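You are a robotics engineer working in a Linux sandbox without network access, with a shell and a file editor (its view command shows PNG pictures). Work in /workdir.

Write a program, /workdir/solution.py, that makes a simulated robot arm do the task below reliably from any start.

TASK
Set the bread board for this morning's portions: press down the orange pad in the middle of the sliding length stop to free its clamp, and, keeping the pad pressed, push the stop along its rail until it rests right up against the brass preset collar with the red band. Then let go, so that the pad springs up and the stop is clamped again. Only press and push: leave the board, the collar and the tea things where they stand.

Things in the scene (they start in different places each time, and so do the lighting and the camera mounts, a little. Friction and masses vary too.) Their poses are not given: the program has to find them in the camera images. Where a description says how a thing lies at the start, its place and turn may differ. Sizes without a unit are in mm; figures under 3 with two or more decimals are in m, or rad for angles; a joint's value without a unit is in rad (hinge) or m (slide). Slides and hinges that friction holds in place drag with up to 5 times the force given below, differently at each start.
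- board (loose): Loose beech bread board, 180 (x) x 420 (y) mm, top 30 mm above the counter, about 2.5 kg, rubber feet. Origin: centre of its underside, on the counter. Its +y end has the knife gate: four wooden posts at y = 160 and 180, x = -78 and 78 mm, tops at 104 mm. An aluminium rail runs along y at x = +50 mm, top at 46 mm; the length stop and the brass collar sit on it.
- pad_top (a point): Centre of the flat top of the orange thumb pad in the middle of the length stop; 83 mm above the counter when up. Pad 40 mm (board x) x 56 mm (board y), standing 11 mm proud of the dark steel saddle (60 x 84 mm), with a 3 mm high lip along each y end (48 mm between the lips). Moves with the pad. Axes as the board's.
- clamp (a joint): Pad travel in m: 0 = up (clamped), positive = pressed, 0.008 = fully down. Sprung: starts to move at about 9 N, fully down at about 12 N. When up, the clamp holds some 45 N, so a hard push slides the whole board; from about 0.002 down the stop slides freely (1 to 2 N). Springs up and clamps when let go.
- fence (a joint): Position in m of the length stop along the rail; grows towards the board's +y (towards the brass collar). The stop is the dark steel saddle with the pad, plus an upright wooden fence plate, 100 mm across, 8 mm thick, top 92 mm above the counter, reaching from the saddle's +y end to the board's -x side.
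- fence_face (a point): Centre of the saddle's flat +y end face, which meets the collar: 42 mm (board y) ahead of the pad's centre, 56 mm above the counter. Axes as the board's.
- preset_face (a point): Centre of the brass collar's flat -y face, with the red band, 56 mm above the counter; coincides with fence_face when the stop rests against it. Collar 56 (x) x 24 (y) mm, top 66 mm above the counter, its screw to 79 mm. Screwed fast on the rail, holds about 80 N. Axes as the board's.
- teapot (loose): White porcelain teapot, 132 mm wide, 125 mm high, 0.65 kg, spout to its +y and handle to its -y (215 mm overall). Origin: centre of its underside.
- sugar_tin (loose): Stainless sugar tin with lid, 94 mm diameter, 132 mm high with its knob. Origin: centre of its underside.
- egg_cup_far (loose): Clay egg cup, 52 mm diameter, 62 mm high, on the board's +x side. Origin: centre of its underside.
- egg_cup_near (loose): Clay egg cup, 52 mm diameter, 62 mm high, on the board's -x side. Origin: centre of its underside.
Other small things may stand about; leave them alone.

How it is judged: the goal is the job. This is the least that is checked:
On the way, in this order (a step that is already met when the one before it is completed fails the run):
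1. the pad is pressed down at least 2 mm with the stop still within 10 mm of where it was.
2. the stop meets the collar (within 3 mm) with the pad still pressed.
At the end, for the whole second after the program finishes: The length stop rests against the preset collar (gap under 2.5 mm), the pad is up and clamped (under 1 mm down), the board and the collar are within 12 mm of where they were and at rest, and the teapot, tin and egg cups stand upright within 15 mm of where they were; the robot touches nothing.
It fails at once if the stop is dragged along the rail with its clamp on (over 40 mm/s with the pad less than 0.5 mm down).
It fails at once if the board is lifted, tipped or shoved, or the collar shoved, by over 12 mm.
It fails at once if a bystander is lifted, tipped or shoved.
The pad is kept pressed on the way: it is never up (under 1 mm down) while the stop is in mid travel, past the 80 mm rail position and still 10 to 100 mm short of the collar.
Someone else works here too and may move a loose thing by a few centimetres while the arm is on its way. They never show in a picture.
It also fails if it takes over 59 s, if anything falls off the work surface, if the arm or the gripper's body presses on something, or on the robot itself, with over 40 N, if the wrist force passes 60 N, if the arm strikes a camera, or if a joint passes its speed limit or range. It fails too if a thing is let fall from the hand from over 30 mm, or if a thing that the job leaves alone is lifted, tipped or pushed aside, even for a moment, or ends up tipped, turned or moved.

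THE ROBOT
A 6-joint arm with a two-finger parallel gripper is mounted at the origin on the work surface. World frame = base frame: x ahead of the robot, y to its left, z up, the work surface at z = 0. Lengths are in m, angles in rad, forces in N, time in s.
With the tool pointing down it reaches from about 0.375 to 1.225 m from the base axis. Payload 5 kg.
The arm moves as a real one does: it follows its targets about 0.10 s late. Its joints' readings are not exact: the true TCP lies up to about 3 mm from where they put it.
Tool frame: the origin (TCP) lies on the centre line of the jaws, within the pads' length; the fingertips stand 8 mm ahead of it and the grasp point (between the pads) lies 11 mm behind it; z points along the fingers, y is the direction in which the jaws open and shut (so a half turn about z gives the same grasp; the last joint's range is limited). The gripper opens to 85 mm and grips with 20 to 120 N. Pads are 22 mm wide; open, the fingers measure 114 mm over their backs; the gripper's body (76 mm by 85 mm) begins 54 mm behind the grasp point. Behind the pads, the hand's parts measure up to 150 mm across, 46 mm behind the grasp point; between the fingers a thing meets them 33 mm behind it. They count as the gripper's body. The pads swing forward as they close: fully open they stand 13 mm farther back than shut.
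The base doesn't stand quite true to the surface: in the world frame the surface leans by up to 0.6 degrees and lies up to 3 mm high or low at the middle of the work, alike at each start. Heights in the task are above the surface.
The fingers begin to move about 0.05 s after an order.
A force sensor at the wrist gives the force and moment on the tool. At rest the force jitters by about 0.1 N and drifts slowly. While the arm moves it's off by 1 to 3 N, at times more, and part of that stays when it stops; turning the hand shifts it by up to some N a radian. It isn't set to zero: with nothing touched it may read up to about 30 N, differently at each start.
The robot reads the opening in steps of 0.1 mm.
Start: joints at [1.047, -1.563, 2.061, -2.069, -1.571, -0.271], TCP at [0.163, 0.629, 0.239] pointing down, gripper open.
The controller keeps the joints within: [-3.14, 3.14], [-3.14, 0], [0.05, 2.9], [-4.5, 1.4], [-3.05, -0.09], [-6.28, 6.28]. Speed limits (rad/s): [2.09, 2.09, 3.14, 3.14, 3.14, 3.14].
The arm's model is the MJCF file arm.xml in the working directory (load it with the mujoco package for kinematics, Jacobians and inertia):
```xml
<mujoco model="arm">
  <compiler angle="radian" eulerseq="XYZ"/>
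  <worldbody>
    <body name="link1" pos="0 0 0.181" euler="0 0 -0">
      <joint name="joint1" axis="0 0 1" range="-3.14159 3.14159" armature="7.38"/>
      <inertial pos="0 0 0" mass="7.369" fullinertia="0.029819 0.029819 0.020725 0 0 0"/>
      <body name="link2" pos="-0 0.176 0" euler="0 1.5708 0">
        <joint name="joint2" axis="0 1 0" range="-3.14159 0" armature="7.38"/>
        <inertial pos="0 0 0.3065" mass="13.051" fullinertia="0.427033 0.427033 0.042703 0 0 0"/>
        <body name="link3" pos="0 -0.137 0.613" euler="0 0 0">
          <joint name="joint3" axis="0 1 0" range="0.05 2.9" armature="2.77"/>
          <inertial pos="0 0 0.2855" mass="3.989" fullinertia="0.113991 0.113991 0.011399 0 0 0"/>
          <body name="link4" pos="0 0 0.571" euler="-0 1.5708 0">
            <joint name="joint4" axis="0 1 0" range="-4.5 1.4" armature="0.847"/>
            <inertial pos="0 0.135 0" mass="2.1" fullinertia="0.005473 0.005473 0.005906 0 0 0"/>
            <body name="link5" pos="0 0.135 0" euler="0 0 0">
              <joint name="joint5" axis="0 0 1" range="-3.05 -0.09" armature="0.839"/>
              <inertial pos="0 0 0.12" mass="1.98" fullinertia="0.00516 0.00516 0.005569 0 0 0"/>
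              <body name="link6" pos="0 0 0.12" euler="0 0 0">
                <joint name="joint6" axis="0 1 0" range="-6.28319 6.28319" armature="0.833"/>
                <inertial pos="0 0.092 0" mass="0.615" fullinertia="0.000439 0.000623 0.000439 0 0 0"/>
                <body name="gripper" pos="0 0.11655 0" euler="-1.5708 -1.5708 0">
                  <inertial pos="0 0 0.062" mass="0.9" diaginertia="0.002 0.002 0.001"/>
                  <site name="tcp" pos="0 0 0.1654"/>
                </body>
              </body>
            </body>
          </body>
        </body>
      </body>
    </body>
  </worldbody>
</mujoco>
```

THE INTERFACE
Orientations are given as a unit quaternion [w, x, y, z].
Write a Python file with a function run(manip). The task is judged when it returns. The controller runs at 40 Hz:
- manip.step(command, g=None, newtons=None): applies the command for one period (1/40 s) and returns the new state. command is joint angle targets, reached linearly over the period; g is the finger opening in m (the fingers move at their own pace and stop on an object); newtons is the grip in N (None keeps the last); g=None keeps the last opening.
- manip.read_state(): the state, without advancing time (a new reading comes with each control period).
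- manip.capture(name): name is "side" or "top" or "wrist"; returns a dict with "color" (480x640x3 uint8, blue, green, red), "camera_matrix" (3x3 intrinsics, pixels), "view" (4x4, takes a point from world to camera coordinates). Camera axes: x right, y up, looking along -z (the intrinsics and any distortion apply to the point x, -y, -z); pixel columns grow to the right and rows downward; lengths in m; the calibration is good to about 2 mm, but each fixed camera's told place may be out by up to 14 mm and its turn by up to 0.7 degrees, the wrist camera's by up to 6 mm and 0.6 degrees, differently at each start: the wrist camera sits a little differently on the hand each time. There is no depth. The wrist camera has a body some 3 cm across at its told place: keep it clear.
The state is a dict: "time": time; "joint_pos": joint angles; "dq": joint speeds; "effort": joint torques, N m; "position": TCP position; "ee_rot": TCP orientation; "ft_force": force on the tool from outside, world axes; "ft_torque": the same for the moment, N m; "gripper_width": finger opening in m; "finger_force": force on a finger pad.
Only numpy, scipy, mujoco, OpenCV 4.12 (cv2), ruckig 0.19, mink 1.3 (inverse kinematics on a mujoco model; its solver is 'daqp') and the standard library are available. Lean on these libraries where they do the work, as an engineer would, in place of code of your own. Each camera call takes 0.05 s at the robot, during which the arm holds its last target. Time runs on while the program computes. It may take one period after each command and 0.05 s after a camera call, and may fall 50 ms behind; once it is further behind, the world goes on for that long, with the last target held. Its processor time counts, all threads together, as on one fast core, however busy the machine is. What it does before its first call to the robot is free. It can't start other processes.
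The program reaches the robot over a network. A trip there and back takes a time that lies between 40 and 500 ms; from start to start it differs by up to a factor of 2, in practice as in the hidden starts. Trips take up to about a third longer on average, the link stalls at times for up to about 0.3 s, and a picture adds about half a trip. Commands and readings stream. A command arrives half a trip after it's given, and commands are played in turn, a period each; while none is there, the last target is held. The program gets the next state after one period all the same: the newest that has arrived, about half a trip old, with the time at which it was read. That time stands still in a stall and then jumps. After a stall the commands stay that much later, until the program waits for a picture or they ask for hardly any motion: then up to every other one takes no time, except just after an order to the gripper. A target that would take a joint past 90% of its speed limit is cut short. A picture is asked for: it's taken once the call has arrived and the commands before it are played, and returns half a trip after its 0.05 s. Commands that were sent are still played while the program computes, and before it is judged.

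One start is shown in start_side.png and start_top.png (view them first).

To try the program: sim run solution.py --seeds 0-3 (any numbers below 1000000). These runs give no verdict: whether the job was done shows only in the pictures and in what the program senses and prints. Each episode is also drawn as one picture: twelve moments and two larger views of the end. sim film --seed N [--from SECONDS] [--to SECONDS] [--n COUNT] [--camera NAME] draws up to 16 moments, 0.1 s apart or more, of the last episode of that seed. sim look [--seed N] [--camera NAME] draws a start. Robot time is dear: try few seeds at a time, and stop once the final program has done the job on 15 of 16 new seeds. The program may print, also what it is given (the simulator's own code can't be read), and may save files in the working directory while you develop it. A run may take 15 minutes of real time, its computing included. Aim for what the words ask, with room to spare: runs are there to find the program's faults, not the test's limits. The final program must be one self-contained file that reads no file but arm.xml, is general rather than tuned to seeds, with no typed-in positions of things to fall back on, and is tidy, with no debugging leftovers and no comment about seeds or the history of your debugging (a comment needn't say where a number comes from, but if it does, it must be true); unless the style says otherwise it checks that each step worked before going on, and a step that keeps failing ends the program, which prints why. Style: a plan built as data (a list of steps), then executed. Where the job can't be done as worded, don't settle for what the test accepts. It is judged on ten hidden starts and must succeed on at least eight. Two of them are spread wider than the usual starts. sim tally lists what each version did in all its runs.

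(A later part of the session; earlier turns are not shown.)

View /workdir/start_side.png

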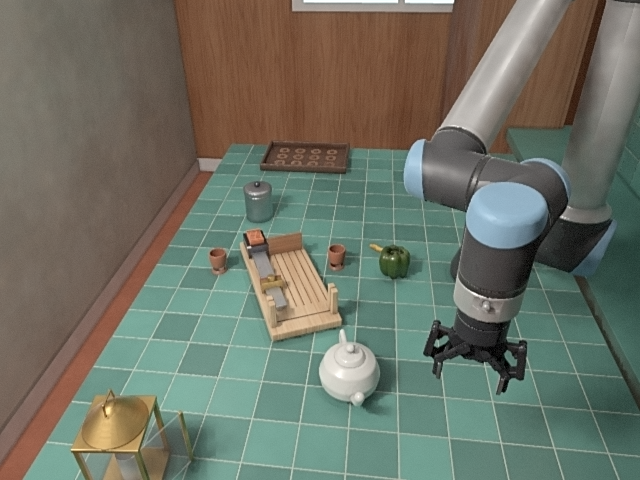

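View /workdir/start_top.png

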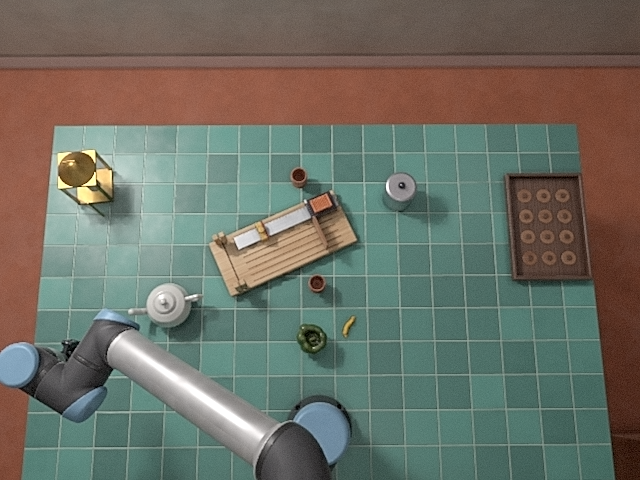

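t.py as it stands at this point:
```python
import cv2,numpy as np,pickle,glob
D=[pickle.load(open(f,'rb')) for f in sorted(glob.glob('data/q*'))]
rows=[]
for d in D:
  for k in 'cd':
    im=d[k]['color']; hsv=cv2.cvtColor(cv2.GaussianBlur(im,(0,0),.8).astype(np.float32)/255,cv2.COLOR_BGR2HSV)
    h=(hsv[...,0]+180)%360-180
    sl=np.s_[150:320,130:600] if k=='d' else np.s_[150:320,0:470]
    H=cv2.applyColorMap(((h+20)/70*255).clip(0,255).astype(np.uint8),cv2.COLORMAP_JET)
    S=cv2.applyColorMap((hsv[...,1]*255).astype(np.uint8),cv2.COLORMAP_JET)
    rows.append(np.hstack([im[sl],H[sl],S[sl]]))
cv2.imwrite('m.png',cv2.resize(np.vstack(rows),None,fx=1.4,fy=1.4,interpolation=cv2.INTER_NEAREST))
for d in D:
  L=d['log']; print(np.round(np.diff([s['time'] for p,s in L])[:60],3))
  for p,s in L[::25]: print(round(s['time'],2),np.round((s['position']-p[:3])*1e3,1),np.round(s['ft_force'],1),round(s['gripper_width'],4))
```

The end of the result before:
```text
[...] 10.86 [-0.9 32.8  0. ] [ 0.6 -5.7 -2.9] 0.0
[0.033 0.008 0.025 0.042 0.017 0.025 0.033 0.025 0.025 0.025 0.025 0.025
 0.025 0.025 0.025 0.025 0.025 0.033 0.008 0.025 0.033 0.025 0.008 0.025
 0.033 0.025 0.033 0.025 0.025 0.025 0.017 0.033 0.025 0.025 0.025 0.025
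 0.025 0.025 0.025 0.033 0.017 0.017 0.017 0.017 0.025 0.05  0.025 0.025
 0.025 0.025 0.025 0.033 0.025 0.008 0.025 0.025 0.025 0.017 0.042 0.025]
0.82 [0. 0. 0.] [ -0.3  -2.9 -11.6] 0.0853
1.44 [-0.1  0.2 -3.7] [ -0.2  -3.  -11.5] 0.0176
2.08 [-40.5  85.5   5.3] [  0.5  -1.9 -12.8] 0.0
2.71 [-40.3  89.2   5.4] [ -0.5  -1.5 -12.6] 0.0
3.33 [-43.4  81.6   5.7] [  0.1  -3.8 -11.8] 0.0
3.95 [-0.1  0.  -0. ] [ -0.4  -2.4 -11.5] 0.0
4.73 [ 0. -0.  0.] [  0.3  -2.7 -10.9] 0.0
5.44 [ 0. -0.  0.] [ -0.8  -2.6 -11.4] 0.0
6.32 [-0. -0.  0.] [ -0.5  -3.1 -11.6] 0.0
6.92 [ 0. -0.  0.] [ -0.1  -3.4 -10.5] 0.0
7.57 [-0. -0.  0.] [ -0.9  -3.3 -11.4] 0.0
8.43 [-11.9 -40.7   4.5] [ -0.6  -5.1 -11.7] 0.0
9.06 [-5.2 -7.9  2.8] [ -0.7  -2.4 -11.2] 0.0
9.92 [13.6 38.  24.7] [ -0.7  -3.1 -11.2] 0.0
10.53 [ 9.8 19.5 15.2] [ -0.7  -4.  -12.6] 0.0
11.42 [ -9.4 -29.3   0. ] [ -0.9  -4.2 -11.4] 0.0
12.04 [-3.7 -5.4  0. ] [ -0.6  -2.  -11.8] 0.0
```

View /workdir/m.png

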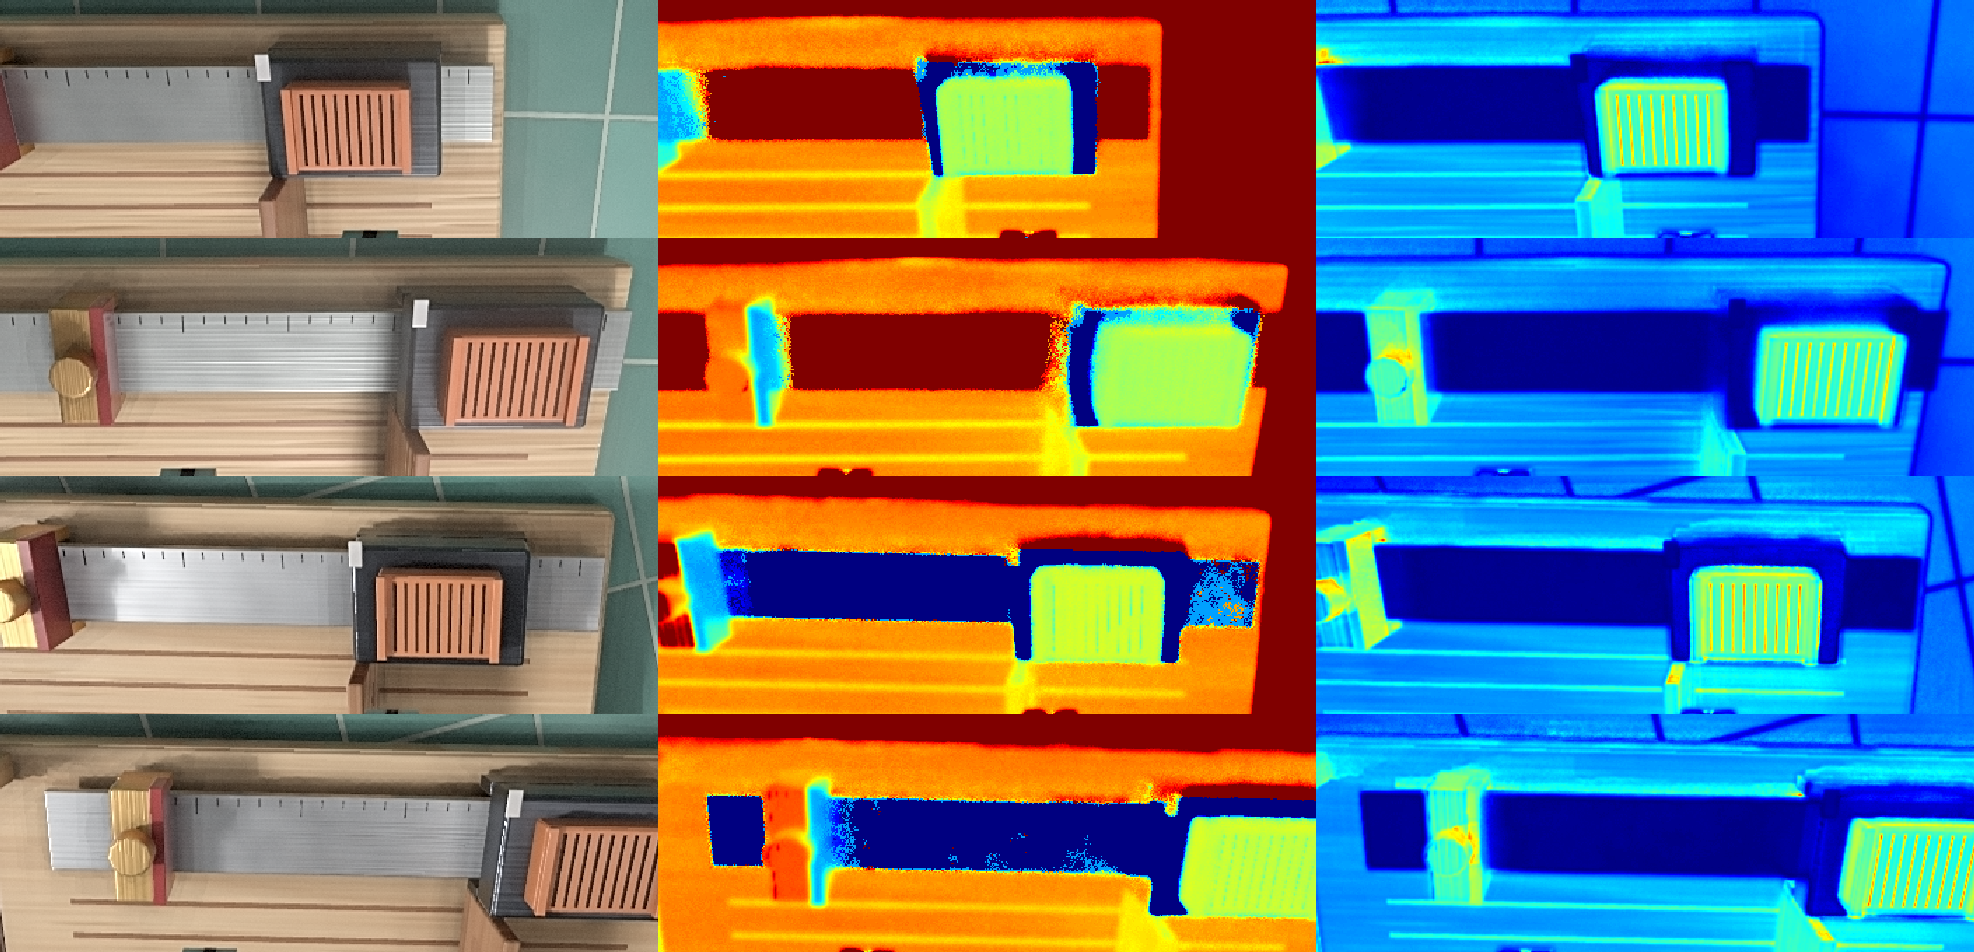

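```bash
cd /workdir; cat > solution.py <<'E'
"""Set the bread board's length stop: press its pad, slide it to the collar, let go.

The top camera finds the board roughly, the wrist camera measures pad and collar,
and the wrist force sensor finds the pad's stroke and the contact with the collar.
The job is the list PLAN at the end of this file, which run() works through.

"Board axes" are x across the rail, y along it towards the collar, and z up.
"""
from dataclasses import dataclass, field
from itertools import product
from typing import Callable

import cv2
import mink
import mujoco
import numpy as np
from ruckig import InputParameter, Ruckig, Trajectory

DT = 1 / 40
TIME_LIMIT = 59.0

# Shapes, in m.
FINGERTIP = 0.008           # fingertips ahead of the TCP
BOARD_Z, RAIL_Z, COLLAR_Z, SADDLE_Z, PAD_Z, LIP_Z = 0.030, 0.046, 0.066, 0.072, 0.083, 0.086
PAD_STROKE = 0.008
PAD_TO_FACE = 0.042
BAND_WIDTH = 0.006
PAD_BOX = np.array(list(product((-0.020, 0.020), (-0.028, 0.028), (SADDLE_Z, LIP_Z))))

# TCP heights, in m.
TRAVEL_Z = 0.27
LOOK_Z = 0.21
HOVER_Z = PAD_Z + FINGERTIP + 0.015

# Forces, in N.
TOUCH_FORCE = 4.0
BOTTOM_FORCE = 17.0
SEAT_FORCE = 7.0            # on top of the stop's sliding drag
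ABORT_FORCE = 38.0

MAX_GAP = 0.0018


class StepFailed(Exception):
    """A step's check did not pass."""


def require(condition, reason):
    if not condition:
        raise StepFailed(reason)


def turn(yaw):
    """Rotation about the vertical."""
    c, s = np.cos(yaw), np.sin(yaw)
    return np.array([[c, -s, 0], [s, c, 0], [0, 0, 1]])


def wrap(angle):
    return (angle + np.pi) % (2 * np.pi) - np.pi


def grid(xs, ys, z):
    return np.array([(x, y, z) for x in xs for y in ys])


# ------------------------------------------------------------------ vision

class Picture:
    """A camera image with its geometry and its colour classes."""

    def __init__(self, shot):
        self.color = shot["color"]
        self.view = np.asarray(shot["view"])
        self.intrinsics = np.asarray(shot["camera_matrix"]) @ np.diag([1, -1, -1])
        smooth = cv2.GaussianBlur(self.color, (0, 0), 1.0).astype(np.float32) / 255
        hue, sat, value = cv2.split(cv2.cvtColor(smooth, cv2.COLOR_BGR2HSV))
        hue = np.where(hue > 180, hue - 360, hue)
        self.orange = (hue > 8) & (hue < 26) & (sat > 0.40) & (value > 0.15)
        self.red = (hue > -25) & (hue < 9) & (sat > 0.28)
        self.wood = (hue > 18) & (hue < 46) & (sat > 0.2) & (sat < 0.6)
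        self.grey = sat < 0.22
        self.value = value

    def project(self, points):
        uvw = (points @ self.view[:3, :3].T + self.view[:3, 3]) @ self.intrinsics.T
        return uvw[..., :2] / uvw[..., 2:]

    def on_plane(self, pixels, z):
        """World points at height z that are seen at these pixels."""
        pose = np.linalg.inv(self.view)
        rays = np.c_[pixels, np.ones(len(pixels))] @ (pose[:3, :3] @ np.linalg.inv(self.intrinsics)).T
        return pose[:3, 3] + rays * (z - pose[2, 3]) / rays[:, 2:]

    def sample(self, layer, points):
        """Values of an image layer at a 2-D array of world points."""
        pixels = self.project(points).astype(np.float32)
        return cv2.remap(layer.astype(np.float32), pixels, None, cv2.INTER_LINEAR)


def blobs(mask, min_area, max_area):
    """Outlines, in pixels, of the mask's patches within a range of area."""
    outlines, _ = cv2.findContours(mask.astype(np.uint8), cv2.RETR_LIST, cv2.CHAIN_APPROX_NONE)
    return [o[:, 0] for o in outlines if min_area < -cv2.contourArea(o, oriented=True) < max_area]


def find_stop(picture):
    """Rough pad position and board yaw in an overview: the orange patch that has
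    a dark saddle around it, the rail ahead of it and the board on its -x side."""
    saddle = np.vstack([grid((-0.026, 0.026), np.linspace(-0.036, 0.036, 7), SADDLE_Z),
                        grid(np.linspace(-0.02, 0.02, 4), (-0.036, 0.036), SADDLE_Z)])
    rail = grid(np.linspace(-0.015, 0.015, 4), np.linspace(0.055, 0.18, 12), RAIL_Z)
    board = grid(np.linspace(-0.13, -0.04, 5), np.linspace(-0.02, 0.2, 12), BOARD_Z)
    yaws = np.radians(np.arange(0, 360, 1.5))
    turns = np.array([turn(yaw).T for yaw in yaws])
    wood, grey = picture.wood.astype(np.float32), picture.grey.astype(np.float32)
    best_score, best = 0.0, None
    for outline in blobs(picture.orange, 80, 600):
        pad = picture.on_plane(outline, PAD_Z).mean(axis=0) * [1, 1, 0]
        rim = picture.sample(picture.value, saddle @ turns + pad).mean(axis=1)
        centre = picture.sample(picture.value, 0.4 * saddle[None] * [1, 1, 0] + pad + [0, 0, PAD_Z]).mean()
        score = (np.clip(2 * (1 - rim / centre), -1, 1)
                 + picture.sample(grey, rail @ turns + pad).mean(axis=1)
                 + picture.sample(wood, board @ turns + pad).mean(axis=1))
        if score.max() > best_score:
            best_score, best = score.max(), (pad, yaws[score.argmax()])
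    require(best_score > 1.7, f"no length stop in the overview (best match {best_score:.2f} of 3)")
    return best


def measure_pad(picture, guess, yaw):
    """Pad position from a wrist picture: its box is fitted to the orange patch."""
    axes = turn(yaw)

    def extent(pixels):
        points = (picture.on_plane(pixels, PAD_Z) @ axes)[:, :2]
        return np.array([points.min(axis=0), points.max(axis=0)])

    mask = cv2.morphologyEx(picture.orange.astype(np.uint8), cv2.MORPH_CLOSE, np.ones((3, 3)))
    mask = cv2.morphologyEx(mask, cv2.MORPH_OPEN, np.ones((9, 9)))
    fits = []
    for outline in blobs(mask, 2000, 40000):
        seen, pad = extent(outline), guess.copy()
        for _ in range(3):
            error = seen - extent(picture.project(PAD_BOX @ axes.T + pad))
            pad += axes[:, :2] @ error.mean(axis=0)
        misfit = np.abs(error[1] - error[0]).max()
        ends = grid(np.linspace(-0.015, 0.015, 7), (-0.037, 0.037), SADDLE_Z) @ axes.T + pad
        dark_ends = picture.sample(picture.grey | (picture.value < 0.3), ends[None]).mean() > 0.5
        if misfit < 0.008 and dark_ends:
            fits.append((misfit, pad))
    require(fits, "the pad is not in the wrist picture")
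    return min(fits, key=lambda fit: fit[0])[1]


def measure_collar(picture, pad, yaw):
    """Centre of the collar's face from a wrist picture, by the red band on the rail
    ahead of the pad. Also returns the board yaw that the band's edge shows."""
    axes = turn(yaw)
    step = 0.0005
    xs, ys = np.arange(-0.07, 0.07, step), np.arange(0.03, 0.34, step)
    plane = grid(xs, ys, COLLAR_Z).reshape(len(xs), len(ys), 3) @ axes.T + pad
    red = picture.sample(picture.red, plane) > 0.5
    green = picture.sample(picture.color[..., 1], plane)
    brassy = picture.sample(picture.color[..., 1].astype(int) - picture.color[..., 0], plane)
    rise = cv2.Sobel(cv2.GaussianBlur(green, (0, 0), 1.0), cv2.CV_32F, 1, 0)
    for outline in sorted(blobs(red, 400, 8000), key=len, reverse=True):
        (_, first), (_, last) = outline.min(axis=0), outline.max(axis=0)
        if not 0.045 < (last - first) * step < 0.080:
            continue
        rows = np.arange(first + 8, last - 3)
        coarse = int(np.median([outline[outline[:, 1] == row, 0].max() for row in rows]))
        beyond = brassy[rows, coarse + 8:coarse + 24]
        if beyond.size == 0 or beyond.mean() < 20:
            continue
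        window = slice(max(coarse - 8, 0), coarse + 9)
        edge = np.median(ys[window][rise[rows, window].argmax(axis=1)])
        return pad + axes @ [xs[first] + 0.028, edge - BAND_WIDTH, 0]
    raise StepFailed("the collar's red band is not in the wrist picture")
E
cat > t.py <<'E'
import pickle,glob,time
from solution import *
np.set_printoptions(precision=4,suppress=True)
D=[pickle.load(open(f,'rb')) for f in sorted(glob.glob('data/q*'))]
T=[]
for d in D:
  t=time.time(); pad,yaw=find_stop(Picture(d['top'])); print(pad,yaw,time.time()-t)
  for k in 'abcdef':
    P=Picture(d[k])
    for f in (measure_pad,measure_collar):
      t=time.time()
      try: print(k,f.__name__,(f(P,pad,yaw)-pad)@turn(yaw),round(time.time()-t,3))
      except StepFailed as e: print(k,e)
  P=Picture(d['f']); c=measure_collar(P,pad,yaw)
  for k in 'df':
    P=Picture(d[k]); c=measure_collar(P,pad,yaw)
    xs=np.arange(-.05,.05,.0002);ys=np.arange(-.03,.04,.0002)
    im=P.sample(P.color,grid(xs,ys,COLLAR_Z).reshape(len(xs),len(ys),3)@turn(yaw).T+c).astype(np.uint8)
    cv2.rectangle(im,(150,110),(270,390),(0,255,0),1); cv2.line(im,(180,90),(180,200),(255,0,0)); T.append(im)
cv2.imwrite('m.png',np.hstack(T))
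E
python t.py
```

View /workdir/m.png

```text
[0.5159 0.1346 0.    ] 3.167772592369708 0.04182171821594238
a measure_pad [-0.0119  0.0223  0.    ] 0.003
a measure_collar [-0.0135  0.1975  0.    ] 0.132
b measure_pad [-0.0169  0.0228  0.    ] 0.002
b the collar's red band is not in the wrist picture
c measure_pad [-0.0155  0.0289  0.    ] 0.003
c the collar's red band is not in the wrist picture
d measure_pad [-0.0147  0.0283  0.    ] 0.003
d measure_collar [-0.018   0.2055  0.    ] 0.1
e the pad is not in the wrist picture
e the collar's red band is not in the wrist picture
f measure_pad [-0.0145  0.0281  0.    ] 0.003
f measure_collar [-0.018  0.205  0.   ] 0.098
[ 0.5038 -0.0357  0.    ] 5.942846103040692 0.020880937576293945
a measure_pad [-0.009  -0.0057  0.    ] 0.002
a measure_collar [-0.0165  0.1855  0.    ] 0.099
b measure_pad [-0.0084 -0.0119  0.    ] 0.002
b the collar's red band is not in the wrist picture
c measure_pad [-0.0152 -0.0123  0.    ] 0.003
c measure_collar [-0.0225  0.1785  0.    ] 0.099
d measure_pad [-0.0172 -0.0117  0.    ] 0.003
d measure_collar [-0.023   0.1805  0.    ] 0.103
e measure_pad [-0.0145 -0.0116  0.    ] 0.002
e the collar's red band is not in the wrist picture
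f the pad is not in the wrist picture
f measure_collar [-0.0225  0.1805  0.    ] 0.107
```

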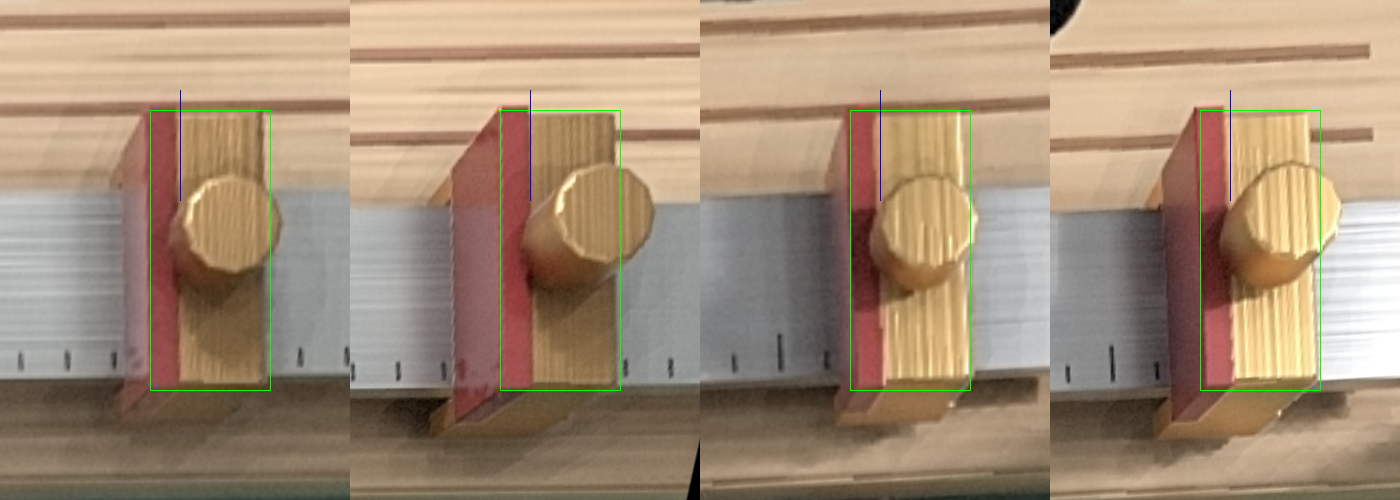

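```bash
cd /workdir; python - <<'E'
s=open('solution.py').read()
s=s.replace('''ahead of the pad. Also returns the board yaw that the band's edge shows."""''','''ahead of the pad. The step from red to brass is sharpest in the green channel."""''')
s=s.replace("from ruckig import InputParameter, Ruckig, Trajectory\n","from ruckig import InputParameter, Ruckig, Trajectory\nfrom scipy.ndimage import gaussian_filter1d\n")
s=s.replace("        if score.max() > best_score","        score = gaussian_filter1d(score, 2, mode=\"wrap\")\n        if score.max() > best_score")
s=s.replace("brassy = picture.sample(picture.color[..., 1].astype(int) - picture.color[..., 0], plane)","brassy = green - picture.sample(picture.color[..., 0], plane)")
s=s.replace("""    def project(self, points):
        uvw = (points @ self.view[:3, :3].T + self.view[:3, 3]) @ self.intrinsics.T
""","""    def project(self, points):
        matrix = self.intrinsics @ self.view[:3]
        uvw = (points.reshape(-1, 3) @ matrix[:, :3].T + matrix[:, 3]).reshape(points.shape)
""")
s=s.replace("""    return np.array([(x, y, z) for x in xs for y in ys])""","""    \"\"\"Points of a level grid, one per row.\"\"\"
    return np.stack(np.meshgrid(xs, ys, [z], indexing="ij"), axis=-1).reshape(-1, 3)""")
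s+='''

# ------------------------------------------------------------------ arm

class Arm:
    """Cartesian control with the fingers shut and pointing down."""

    def __init__(self, manip):
        self.configuration = mink.Configuration(mujoco.MjModel.from_xml_path("arm.xml"))
        self.task = mink.FrameTask("tcp", "site", position_cost=1.0, orientation_cost=1.0)
        self.manip = manip
        self.state = manip.read_state()
        self.configuration.update(np.array(self.state["joint_pos"]))
        tcp = self.configuration.get_transform_frame_to_world("tcp", "site")
        self.target = tcp.translation().copy()
        self.yaw = tcp.rotation().compute_yaw_radians()
        self.home, self.home_yaw = self.target.copy(), self.yaw
        self.readings = deque([self.state["ft_force"]], maxlen=3)
        self.zero = np.array(self.state["ft_force"])
        self.stale_periods = 0

    @property
    def position(self):
        return np.array(self.state["position"])

    @property
    def force(self):
        """Force from outside on the tool, since the last tare."""
        return np.mean(self.readings, axis=0) - self.zero

    @property
    def stalled(self):
        """Whether readings have stopped arriving."""
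        return self.stale_periods >= 2

    def send(self, target, yaw=None):
        """Command one control period."""
        self.target = np.array(target)
        self.yaw = self.yaw if yaw is None else yaw
        rotation = mink.SO3.from_z_radians(self.yaw) @ mink.SO3.from_x_radians(np.pi)
        self.task.set_target(mink.SE3.from_rotation_and_translation(rotation, self.target))
        for _ in range(2):
            velocity = mink.solve_ik(self.configuration, [self.task], 1.0, "daqp", damping=1e-9)
            self.configuration.integrate_inplace(velocity, 1.0)
        state = self.manip.step(self.configuration.q, 0.0, 80.0)
        self.stale_periods = self.stale_periods + 1 if state["time"] == self.state["time"] else 0
        self.state = state
        self.readings.append(state["ft_force"])

    def move(self, target, yaw=None, speed=0.4):
        """Move along a smooth, straight path."""
        for pose in profile([*self.target, self.yaw], [*target, self.yaw if yaw is None else yaw],
                            [speed, speed, speed, 2.2], [1.0, 1.0, 1.0, 6.0]):
            self.send(pose[:3], pose[3])

    def rise_to(self, z, speed=0.4):
        if self.target[2] < z:
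            self.move([*self.target[:2], z], speed=speed)

    def hold(self, seconds):
        for _ in range(round(seconds / DT)):
            self.send(self.target)

    def settle(self):
        """Wait until the readings show the arm at rest on its target."""
        for _ in range(round(2.0 / DT)):
            self.send(self.target)
            if (np.linalg.norm(self.position - self.target) < 0.0005
                    and np.abs(self.state["dq"]).max() < 0.01):
                return
        raise StepFailed("the arm did not come to rest on its target")

    def tare(self):
        self.settle()
        self.hold(0.15)
        self.zero = np.mean(self.readings, axis=0)

    def facing(self, yaw):
        """The equivalent of a hand yaw that keeps the last joint in mid range."""
        return self.home_yaw + wrap(yaw - self.home_yaw)

    def look_from(self, target, yaw):
        self.move(target, yaw)
        self.settle()
        return Picture(self.manip.capture("wrist"))


def profile(start, goal, speed, acceleration):
    """Jerk-limited motion from rest to rest, one sample per control period."""
    request = InputParameter(len(start))
    request.current_position, request.target_position = start, goal
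    request.max_velocity, request.max_acceleration = speed, acceleration
    request.max_jerk = [6 * a for a in acceleration]
    request.synchronization = Synchronization.Phase
    path = Trajectory(len(start))
    Ruckig(len(start)).calculate(request, path)
    return [np.array(path.at_time(min(t, path.duration))[0])
            for t in np.arange(DT, path.duration + DT, DT)]


# ------------------------------------------------------------------ steps

class Job:
    """The steps of the job and what they have found out so far.

    Positions seen by the wrist camera (pad, collar) are those seen with the hand at
    the board's yaw; they are off by camera_error, which is in board axes.
    """

    def __init__(self, manip):
        self.arm = Arm(manip)
        self.pad = self.collar = self.yaw = self.camera_error = self.drag = None

    @property
    def axes(self):
        return turn(self.yaw)

    @property
    def gap(self):
        return (self.collar - self.pad) @ self.axes[:, 1] - PAD_TO_FACE

    def near_pad(self, x, y, z):
        return self.pad + self.axes @ [x, y, z]

    def board_force(self):
        """Force on the tool in board axes; fails the step if it is too great."""
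        force = self.arm.force @ self.axes
        require(np.linalg.norm(force) < ABORT_FORCE, f"too much force on the hand: {force.round(1)} N")
        return force

    def overview(self):
        """Find the stop with the top camera, with the arm out of its way."""
        arm = self.arm
        if self.pad is not None:
            arm.rise_to(TRAVEL_Z)
            arm.move([*arm.home[:2], TRAVEL_Z], arm.home_yaw)
        self.pad, yaw = find_stop(Picture(arm.manip.capture("top")))
        self.yaw = arm.facing(yaw)
        arm.rise_to(TRAVEL_Z)
        arm.move(self.near_pad(0, 0, TRAVEL_Z), self.yaw)

    def survey_pad(self):
        """Look at the pad twice, half a turn apart: the camera's error changes sign."""
        arm = self.arm
        arm.rise_to(LOOK_Z)
        self.pad = measure_pad(arm.look_from(self.near_pad(0, 0, LOOK_Z), self.yaw), self.pad, self.yaw)
        picture = arm.look_from(self.near_pad(0, 0, LOOK_Z), arm.facing(self.yaw + np.pi))
        self.camera_error = (self.pad - measure_pad(picture, self.pad, self.yaw)) @ self.axes / 2
        require(np.linalg.norm(self.camera_error) < 0.015, "the two views of the pad disagree")

    def survey_collar(self):
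        """Find the collar, and from it the rail's direction."""
        picture = self.arm.look_from(self.near_pad(0, 0.18, LOOK_Z + COLLAR_Z - PAD_Z), self.yaw)
        self.collar = measure_collar(picture, self.pad, self.yaw)
        across, along, _ = (self.collar - self.pad) @ self.axes
        self.yaw -= np.arctan2(across, along)

    def approach(self):
        """Come down over the pad and make sure that the board has not been moved."""
        picture = self.arm.look_from(self.near_pad(-0.03, 0, HOVER_Z + 0.015), self.yaw)
        pad = measure_pad(picture, self.pad, self.yaw)
        if np.linalg.norm(pad - self.pad) > 0.005:
            self.pad = pad
            raise StepFailed("the board has been moved")
        self.arm.move(self.near_pad(*-self.camera_error[:2], HOVER_Z))
        self.arm.tare()

    def descend_to_force(self, force, speed, lowest):
        """Go straight down until the force is felt; returns the height it was felt at."""
        arm = self.arm
        while self.board_force()[2] < force:
            require(arm.target[2] > lowest, f"felt no {force:.0f} N on the way down")
            arm.send(arm.target - [0, 0, 0 if arm.stalled else speed * DT])
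        return arm.position[2]

    def press(self):
        """Touch the pad, then press it to the end of its stroke."""
        arm = self.arm
        expected = PAD_Z + FINGERTIP
        touch = self.descend_to_force(TOUCH_FORCE, 0.012, expected - 0.016)
        arm.move([*arm.target[:2], touch - PAD_STROKE + 0.002], speed=0.015)
        bottom = self.descend_to_force(BOTTOM_FORCE, 0.002, touch - PAD_STROKE - 0.005)
        arm.move([*arm.target[:2], bottom])
        require(touch - bottom > 0.005, f"the pad gave only {1000 * (touch - bottom):.1f} mm")

    def advance(self, distance):
        """One period along the rail, holding the pad down and yielding sideways."""
        across, _, down = self.board_force()
        if self.arm.stalled:
            across, down = 0.0, BOTTOM_FORCE
        sideways = 0.0004 * (across - np.clip(across, -1.5, 1.5))
        upward = np.clip(0.0002 * (down - BOTTOM_FORCE), -0.001, 0.004)
        self.arm.send(self.arm.target + self.axes @ [sideways * DT, distance, upward * DT])

    def slide(self):
        """Carry the stop to just short of the collar."""
        previous, drags = 0.0, []
        for (travel,) in profile([0.0], [self.gap - 0.010], [0.04], [0.08]):
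            self.advance(travel - previous)
            previous = travel
            drags.append(-self.board_force()[1])
            require(drags[-1] < 20, "the stop does not slide")
        self.drag = np.median(drags)

    def seat(self):
        """Creep on until the collar pushes back."""
        arm = self.arm
        start, along = arm.target, self.axes[:, 1]
        while -self.board_force()[1] < self.drag + SEAT_FORCE:
            require((arm.target - start) @ along < 0.035, "did not feel the collar")
            self.advance(0 if arm.stalled else 0.003 * DT)
        arm.move(arm.target + along * ((arm.position - arm.target) @ along))
        arm.hold(0.3)

    def release(self):
        """Let the pad up slowly and take the hand away."""
        self.arm.rise_to(self.arm.target[2] + PAD_STROKE + 0.006, speed=0.015)
        self.arm.rise_to(HOVER_Z + 0.04)

    def inspect(self):
        """Look at the stop where it now stands."""
        self.pad = self.collar - self.axes[:, 1] * PAD_TO_FACE
        picture = self.arm.look_from(self.near_pad(-0.03, 0.04, HOVER_Z + 0.04), self.yaw)
        self.pad = measure_pad(picture, self.pad, self.yaw)
        self.collar = measure_collar(picture, self.pad, self.yaw)
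        require(self.gap < MAX_GAP, f"the stop is {1000 * self.gap:.1f} mm short of the collar")


# ------------------------------------------------------------------ plan

class Step(NamedTuple):
    name: str
    action: Callable[[Job], None]
    retry_from: str         # the step to go back to if this one fails


PLAN = [
    Step("overview", Job.overview, retry_from="overview"),
    Step("survey pad", Job.survey_pad, retry_from="overview"),
    Step("survey collar", Job.survey_collar, retry_from="survey pad"),
    Step("approach", Job.approach, retry_from="survey pad"),
    Step("press", Job.press, retry_from="survey pad"),
    Step("slide", Job.slide, retry_from="survey pad"),
    Step("seat", Job.seat, retry_from="survey pad"),
    Step("release", Job.release, retry_from="release"),
    Step("inspect", Job.inspect, retry_from="approach"),
]
MAX_TRIES = 3


def run(manip):
    job = Job(manip)
    names = [step.name for step in PLAN]
    failures = Counter()
    index = 0
    while index < len(PLAN):
        step = PLAN[index]
        try:
            step.action(job)
            index += 1
        except StepFailed as reason:
            print(f"{step.name} failed: {reason}")
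            job.arm.rise_to(HOVER_Z + 0.04, speed=0.1)
            failures[step.name] += 1
            if failures[step.name] == MAX_TRIES:
                print(f"Giving up: {step.name} failed {MAX_TRIES} times.")
                return
            index = names.index(step.retry_from)
    print(f"Done: the stop rests against the collar (gap seen: {1000 * job.gap:.1f} mm).")
'''
s=s.replace("from dataclasses import dataclass, field\n","from collections import Counter, deque\n").replace("import Callable","import Callable, NamedTuple").replace("Ruckig, Trajectory","Ruckig, Synchronization, Trajectory")
open('solution.py','w').write(s)
E
cat > wrap.py <<'E'

import pickle,time,os
_run=run
def run(manip):
    rec=dict(log=[],shots=[],marks=[]); J=[]
    class M:
        def read_state(s): return manip.read_state()
        def step(s,q,g=None,n=None):
            st=manip.step(q,g,n); a=J[0].arm
            rec['log'].append(np.r_[st['time'],a.target,st['position'],st['ft_force']-a.zero,J[0].yaw or 0]); return st
        def capture(s,n):
            c=manip.capture(n); rec['shots'].append((n,c,J[0].pad,J[0].yaw)); return c
    def W(st):
        def f(job):
            J[:]=[job]; rec['marks'].append((st.name,len(rec['log']),job.arm.state['time']))
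            st.action(job)
            if st.name=='approach': print('pad',job.pad.round(3),'yaw',round(job.yaw,3),'gap',round(job.gap*1e3,1),'camerr',(job.camera_error*1e3).round(1))
        return st._replace(action=f)
    PLAN[:]=[W(s) for s in PLAN]
    try: _run(M())
    finally:
        print(' '.join(f'{n}@{t:.1f}' for n,_,t in rec['marks']))
        fn='data/r%d.pkl'%(time.time()*1000%1e9); print(fn); pickle.dump(rec,open(fn,'wb'))
E
cat > plot.py <<'E'
import sys,pickle,glob,numpy as np,cv2
from solution import turn
fs=sorted(glob.glob('data/r*'))[-int(sys.argv[1]):]
rows=[]
for f in fs:
    r=pickle.load(open(f,'rb')); L=np.array(r['log']); m={n:i for n,i,t in r['marks']}
    if 'press' not in m: continue
    a,b=m['press'],m.get('inspect',len(L)); L=L[a:b]; R=turn(L[0,-1]); F=L[:,7:10]@R; P=(L[:,4:7]-L[0,4:7])@R*1e3
    im=np.full((300,900,3),255,np.uint8); X=np.arange(len(L))*900/len(L)
    for v in range(-25,30,5): cv2.line(im,(0,150-v*5),(900,150-v*5),(200,200,200) if v else (0,0,0)); cv2.putText(im,str(v),(0,150-v*5),0,.35,(0,0,0))
    for n,i in m.items():
        if a<=i<b: cv2.line(im,(int(X[i-a]),0),(int(X[i-a]),300),(150,150,150)); cv2.putText(im,n,(int(X[i-a]),10),0,.4,(0,0,0))
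    for y,c in ((F[:,0],(0,0,255)),(F[:,1],(0,160,0)),(F[:,2],(255,0,0)),(P[:,2],(0,0,0)),(P[:,0],(255,0,255))):
        cv2.polylines(im,[np.c_[X,150-5*y].astype(np.int32)],False,c)
    cv2.putText(im,f,(600,295),0,.4,(0,0,0))
    rows.append(np.hstack([im,r['shots'][-1][1]['color'][80:380,120:520]]))
cv2.imwrite('m.png',np.vstack(rows))
E
cat solution.py wrap.py > dev.py; sim run dev.py --seeds 1-3; python plot.py 3
```

View /workdir/m.png

```text
seed 1: ran (52.78 s)
  peaks (forces smoothed over 0.04 s; joint_speed as a share of its limit): {'wrist_N': 29.94, 'joint_speed': 0.8}
  printed:
    pad [0.532 0.106 0.   ] yaw 3.183 gap 134.0 camerr [-1.4  3.3  0. ]
    inspect failed: the collar's red band is not in the wrist picture
    pad [ 0.536 -0.029  0.   ] yaw 3.183 gap -1.0 camerr [-1.4  3.3  0. ]
    inspect failed: the collar's red band is not in the wrist picture
    pad [ 0.536 -0.029  0.   ] yaw 3.183 gap -1.0 camerr [-1.4  3.3  0. ]
    inspect failed: the collar's red band is not in the wrist picture
    Giving up: inspect failed 3 times.
    overview@0.0 survey pad@2.5 survey collar@5.9 approach@8.4 press@11.1 slide@14.2 seat@17.9 release@22.3 inspect@24.0 approach@24.8 press@27.1 slide@30.1 seat@31.0 release@35.3 inspect@37.0 approach@37.9 press@40.3 slide@43.4 seat@44.3 release@48.7 inspect@50.4
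    data/r219242380.pkl
seed 2: ran (27.69 s, 0.07 s of it while the program computed)
  peaks (forces smoothed over 0.04 s; joint_speed as a share of its limit): {'wrist_N': 32.27, 'joint_speed': 0.78}
  printed:
    pad [ 0.485 -0.042  0.   ] yaw -0.299 gap 150.7 camerr [-3.  -2.8  0. ]
    Done: the stop rests against the collar (gap seen: -0.5 mm).
    overview@0.0 survey pad@3.1 survey collar@6.7 approach@9.2 press@12.0 slide@14.9 seat@19.0 release@23.4 inspect@25.1
    data/r219208124.pkl
seed 3: ran (28.19 s)
  peaks (forces smoothed over 0.04 s; joint_speed as a share of its limit): {'wrist_N': 28.73, 'joint_speed': 0.76}
  printed:
    pad [ 0.643 -0.15   0.   ] yaw -0.068 gap 147.1 camerr [ 0.  -0.7  0. ]
    Done: the stop rests against the collar (gap seen: 0.5 mm).
    overview@0.0 survey pad@3.3 survey collar@6.8 approach@9.4 press@12.2 slide@15.5 seat@19.6 release@24.0 inspect@25.7
    data/r219206487.pkl
seed 1 drawn, picture: /workdir/pics/film_6_1.png
seed 2 drawn, picture: /workdir/pics/film_6_2.png
seed 3 drawn, picture: /workdir/pics/film_6_3.png
3 run
```

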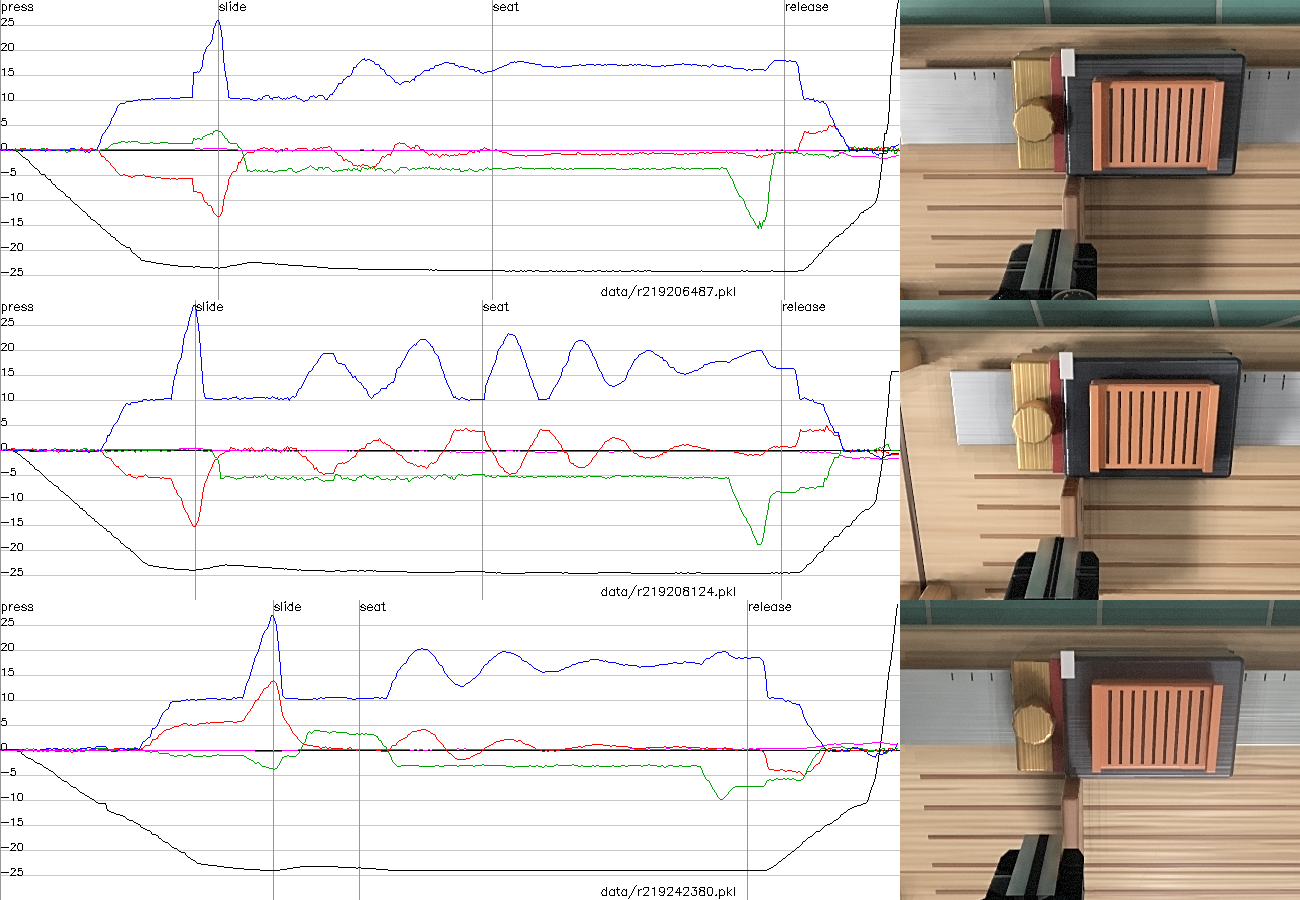

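```bash
cd /workdir; cat > t.py <<'E'
import pickle,glob
from solution import *
rows=[]
for f in sorted(glob.glob('data/r*')):
    r=pickle.load(open(f,'rb')); P=Picture(r['shots'][-1][1]); im=P.color.copy(); im[P.red]=(255,0,255); im[P.orange]=(0,255,255)
    rows.append(np.hstack([P.color,im])[80:400])
    L=np.array(r['log']); m={}
    for n,i,t in r['marks']: m.setdefault(n,i)
    S=L[m['press']:m['slide']]
    print([round(S[np.argmax(S[:,9]>F),6]*1e3,1) for F in (1,4,8,9.5,12,15,17)])
cv2.imwrite('m.png',np.vstack(rows))
E
python t.py
```

View /workdir/m.png

```text
[np.float64(90.9), np.float64(89.7), np.float64(87.9), np.float64(86.7), np.float64(82.5), np.float64(82.5), np.float64(82.5)]
[np.float64(90.3), np.float64(88.9), np.float64(87.1), np.float64(85.8), np.float64(82.2), np.float64(82.2), np.float64(82.1)]
[np.float64(90.0), np.float64(88.6), np.float64(86.7), np.float64(86.0), np.float64(81.5), np.float64(81.4), np.float64(81.4)]
```

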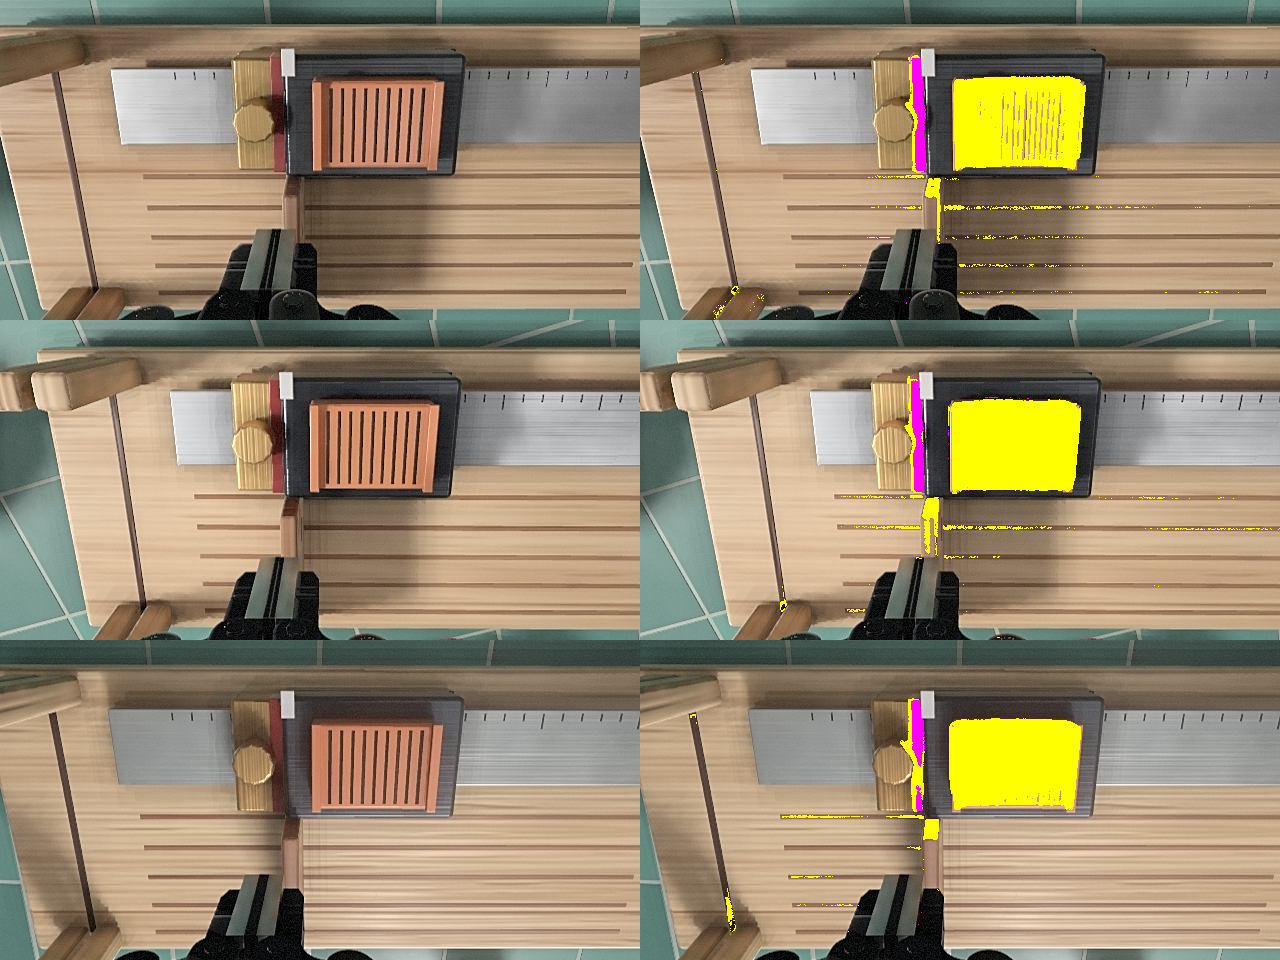

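```bash
cd /workdir; python - <<'E'
s=open('solution.py').read()
def between(a,b,new):
    global s
    i=s.index(a); j=s.index(b,i); s=s[:i]+new+s[j:]
def rep(a,b):
    global s
    assert s.count(a)==1,a
    s=s.replace(a,b)
between("        hue, sat, value = cv2.split","    def project",'''        self.hue, self.saturation, self.value = cv2.split(cv2.cvtColor(smooth, cv2.COLOR_BGR2HSV))
        self.wood = (abs(self.hue - 32) < 14) & (abs(self.saturation - 0.4) < 0.2)
        self.grey = self.saturation < 0.22

    def orange_masks(self):
        """Masks of the pad's colour, from lenient to strict, to suit any lighting."""
        for max_hue, min_saturation in product((28, 24), (0.30, 0.38, 0.46)):
            yield ((self.hue > 6) & (self.hue < max_hue) & (self.saturation > min_saturation)
                   & (self.value > 0.15)).astype(np.uint8)

''')
rep("its geometry and its colour classes","its geometry and its colours")
between("def blobs","def find_stop",'''def patches(masks, min_area, max_area):
    """Outer outlines, in pixels, of the masks' patches within a range of area."""
    for mask in masks:
        for outline in cv2.findContours(mask, cv2.RETR_LIST, cv2.CHAIN_APPROX_NONE)[0]:
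            if min_area < -cv2.contourArea(outline, oriented=True) < max_area:
                yield outline[:, 0]


''')
rep("blobs(picture.orange, 80, 600)","patches(picture.orange_masks(), 120, 500)")
between("    mask = cv2.morphologyEx(picture.orange","        seen, pad =",'''    def cleaned(mask):
        mask = cv2.morphologyEx(mask, cv2.MORPH_CLOSE, np.ones((3, 3)))
        return cv2.morphologyEx(mask, cv2.MORPH_OPEN, np.ones((9, 9)))

    fits = []
    for outline in patches(map(cleaned, picture.orange_masks()), 2000, 40000):
''')
rep("misfit < 0.008","misfit < 0.006")
between("def measure_collar","# ------------------------------------------------------------------ arm",'''def measure_collar(picture, pad, yaw):
    """Centre of the collar's face from a wrist picture: ahead of the pad, the strip
    that is reddest compared with the brass behind it and the wood beside it."""
    axes = turn(yaw)
    step = 0.0005
    xs, ys = np.arange(-0.08, 0.08, step), np.arange(0.03, 0.34, step)
    plane = grid(xs, ys, COLLAR_Z).reshape(len(xs), len(ys), 3) @ axes.T + pad
    blue, green, red = cv2.split(picture.sample(picture.color, plane))
    redness = (red + blue - 2 * green) / (red + green + blue + 30)

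    def mean_over(layer, x_range, y_range):
        """For each place of the collar's face, the mean over a rectangle given from it."""
        (x0, x1), (y0, y1) = np.round(np.array([x_range, y_range]) / step).astype(int)
        mean = cv2.blur(layer, (y1 - y0, x1 - x0), anchor=(0, 0))
        return np.roll(mean, (-x0, -y0), axis=(0, 1))

    width, band = (-0.028, 0.028), (0, BAND_WIDTH)
    contrast = mean_over(redness, width, band) - mean_over(redness, width, (0.008, 0.020))
    contrast[mean_over(green - blue, width, (0.008, 0.020)) < 10] = 0
    row, column = np.unravel_index(contrast.argmax(), contrast.shape)
    require(contrast[row, column] > 0.15, "the collar's red band is not in the wrist picture")

    # The band's -x end and its edge against the brass show no side faces.
    end = mean_over(redness, (-0.028, -0.022), band) - mean_over(redness, (-0.034, -0.028), band)
    rows = slice(max(row - 24, 0), row + 25)
    row = rows.start + end[rows, column].argmax()
    edge = mean_over(green, width, (0.006, 0.008)) - mean_over(green, width, (0.004, 0.006))
    columns = slice(max(column - 8, 0), column + 9)
    column = columns.start + edge[row, columns].argmax()
    return pad + axes @ [xs[row], ys[column], 0]


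''')
rep("edge = mean_over(green, width, (0.006, 0.008)) - mean_over(green, width, (0.004, 0.006))",
"edge = (mean_over(green, width, (BAND_WIDTH, BAND_WIDTH + 0.002))\n            - mean_over(green, width, (BAND_WIDTH - 0.002, BAND_WIDTH)))")
rep("BOTTOM_FORCE = 17.0\n","BOTTOM_FORCE = 15.0         # more than the pad's spring can give\nMAX_DRAG = 10.0             # of the freed stop on its rail\n")
rep("ABORT_FORCE = 38.0","JAM_FORCE = 20.0\nABORT_FORCE = 40.0")
rep('''        for pose in profile([*self.target, self.yaw], [*target, self.yaw if yaw is None else yaw],
                            [speed, speed, speed, 2.2], [1.0, 1.0, 1.0, 6.0]):
            self.send(pose[:3], pose[3])
''','''        def polar(point):
            return [np.hypot(point[0], point[1]), np.arctan2(point[1], point[0]), point[2]]

        for radius, bearing, z, hand_yaw in profile(
                [*polar(self.target), self.yaw], [*polar(target), self.yaw if yaw is None else yaw],
                speed=[speed, 2 * speed, speed, 2.0], acceleration=[1.0, 1.6, 1.0, 6.0]):
            self.send([radius * np.cos(bearing), radius * np.sin(bearing), z], hand_yaw)
''')
rep("Move along a smooth, straight path.","Move smoothly, swinging around the base so as to stay clear of it.")
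rep("self.camera_error = self.drag = None","self.camera_error = None\n        self.drag = MAX_DRAG")
between("    def descend_to_force","    def release",'''    def creep(self, along, up):
        """One period at these speeds in board axes, yielding to sideways force.
        Stands still while no readings arrive."""
        across = self.board_force()[0]
        sideways = 0.0003 * (across - np.clip(across, -1.5, 1.5))
        velocity = np.zeros(3) if self.arm.stalled else np.array([sideways, along, up])
        self.arm.send(self.arm.target + self.axes @ velocity * DT)

    def creep_pressed(self, along):
        """One period along the rail, keeping the pad at the end of its stroke."""
        self.creep(along, 0.00005 * (self.board_force()[2] - BOTTOM_FORCE))

    def descend(self, speed, lowest, force):
        """Go down until the force is felt (True) or the lowest height is reached."""
        while self.board_force()[2] < force:
            if self.arm.target[2] < lowest:
                return False
            self.creep(0, -speed)
        return True

    def press(self):
        """Touch the pad, then press it to the end of its stroke."""
        arm = self.arm
        require(self.descend(0.010, PAD_Z + FINGERTIP - 0.014, TOUCH_FORCE), "did not feel the pad")
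        touch = arm.position[2]
        self.descend(0.008, touch - PAD_STROKE + 0.002, BOTTOM_FORCE)
        require(self.descend(0.001, touch - PAD_STROKE - 0.003, BOTTOM_FORCE),
                "did not feel the end of the pad's stroke")
        stroke = touch - arm.position[2]
        require(stroke > 0.0045, f"the pad gave only {1000 * stroke:.1f} mm")
        arm.move([*arm.target[:2], arm.position[2]])
        arm.hold(0.3)

    def slide(self):
        """Carry the stop to just short of the collar, and learn its drag."""
        distance = self.gap - 0.007
        if distance < 0.005:
            return
        travel = np.ravel(profile([0.0], [distance], speed=[0.035], acceleration=[0.08]))
        drags = []
        for speed in np.diff(travel, prepend=0.0) / DT:
            while self.arm.stalled:
                self.arm.hold(DT)
            self.creep_pressed(speed)
            _, against, down = self.board_force()
            require(-against < JAM_FORCE, "the stop does not slide")
            require(down > TOUCH_FORCE, "the fingers lost the pad")
            drags.append(-against)
        self.drag = np.median(drags)

    def seat(self):
        """Creep on until the collar pushes back, then ease off to where it was felt."""
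        arm = self.arm
        start, along = arm.target, self.axes[:, 1]
        while -self.board_force()[1] < self.drag + SEAT_FORCE:
            require((arm.target - start) @ along < 0.035, "did not feel the collar")
            self.creep_pressed(0.0025)
        arm.move(arm.target + along * ((arm.position - arm.target) @ along))
        arm.hold(0.3)

''')
open('solution.py','w').write(s)
E
cat > t.py <<'E'
import pickle,glob,time
from solution import *
np.set_printoptions(precision=1,suppress=True)
for f in sorted(glob.glob('data/r*')):
    r=pickle.load(open(f,'rb')); print(f)
    p0=r['shots'][1][2]
    for k,(n,c,pad,yaw) in enumerate(r['shots'][:6]):
        P=Picture(c); t=time.process_time()
        if n=='top': print(' top',find_stop(P),round(time.process_time()-t,3)); continue
        o=[]
        for fn in (measure_pad,measure_collar):
            try: o.append((fn(P,pad,yaw)-p0)@turn(r['shots'][-1][3])*1e3)
            except StepFailed: o.append(None)
        print(' ',k,*o,round(time.process_time()-t,3))
E
python t.py
```

```text
data/r219206487.pkl
 top (array([ 0.6, -0.2,  0. ]), np.float64(6.178465552059927)) 0.051
  1 [-0.5 12.6  0. ] None 0.066
  2 [-1.8 14.3  0. ] [ -1.7 202.8   0. ] 0.162
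  3 None [ -1.8 201.8   0. ] 0.14
  4 [-0.5 12.6  0. ] None 0.127
  5 [  0.3 158.6   0. ] [ -0.8 201.2   0. ] 0.128
data/r219208124.pkl
 top (array([ 0.5, -0. ,  0. ]), np.float64(5.942846103040692)) 0.225
  1 [-15.7 -10.7   0. ] [-15.3 174.8   0. ] 0.154
  2 [-9.7 -6.   0. ] [ -9.  186.1   0. ] 0.255
  3 None [-16.2 181.9   0. ] 0.195
  4 [-16.8 -10.8   0. ] None 0.108
  5 [-16.1 139.9   0. ] [-15.7 181.3   0. ] 0.112
data/r219242380.pkl
 top (array([0.5, 0.1, 0. ]), np.float64(3.167772592369708)) 0.207
  1 [-15.6  29.    0. ] None 0.132
  2 [-11.6  22.2   0. ] None 0.144
  3 None [-15.5 205.1   0. ] 0.146
  4 [-14.7  29.1   0. ] None 0.122
  5 [-13.9 164.1   0. ] [-15.  205.6   0. ] 0.191
```

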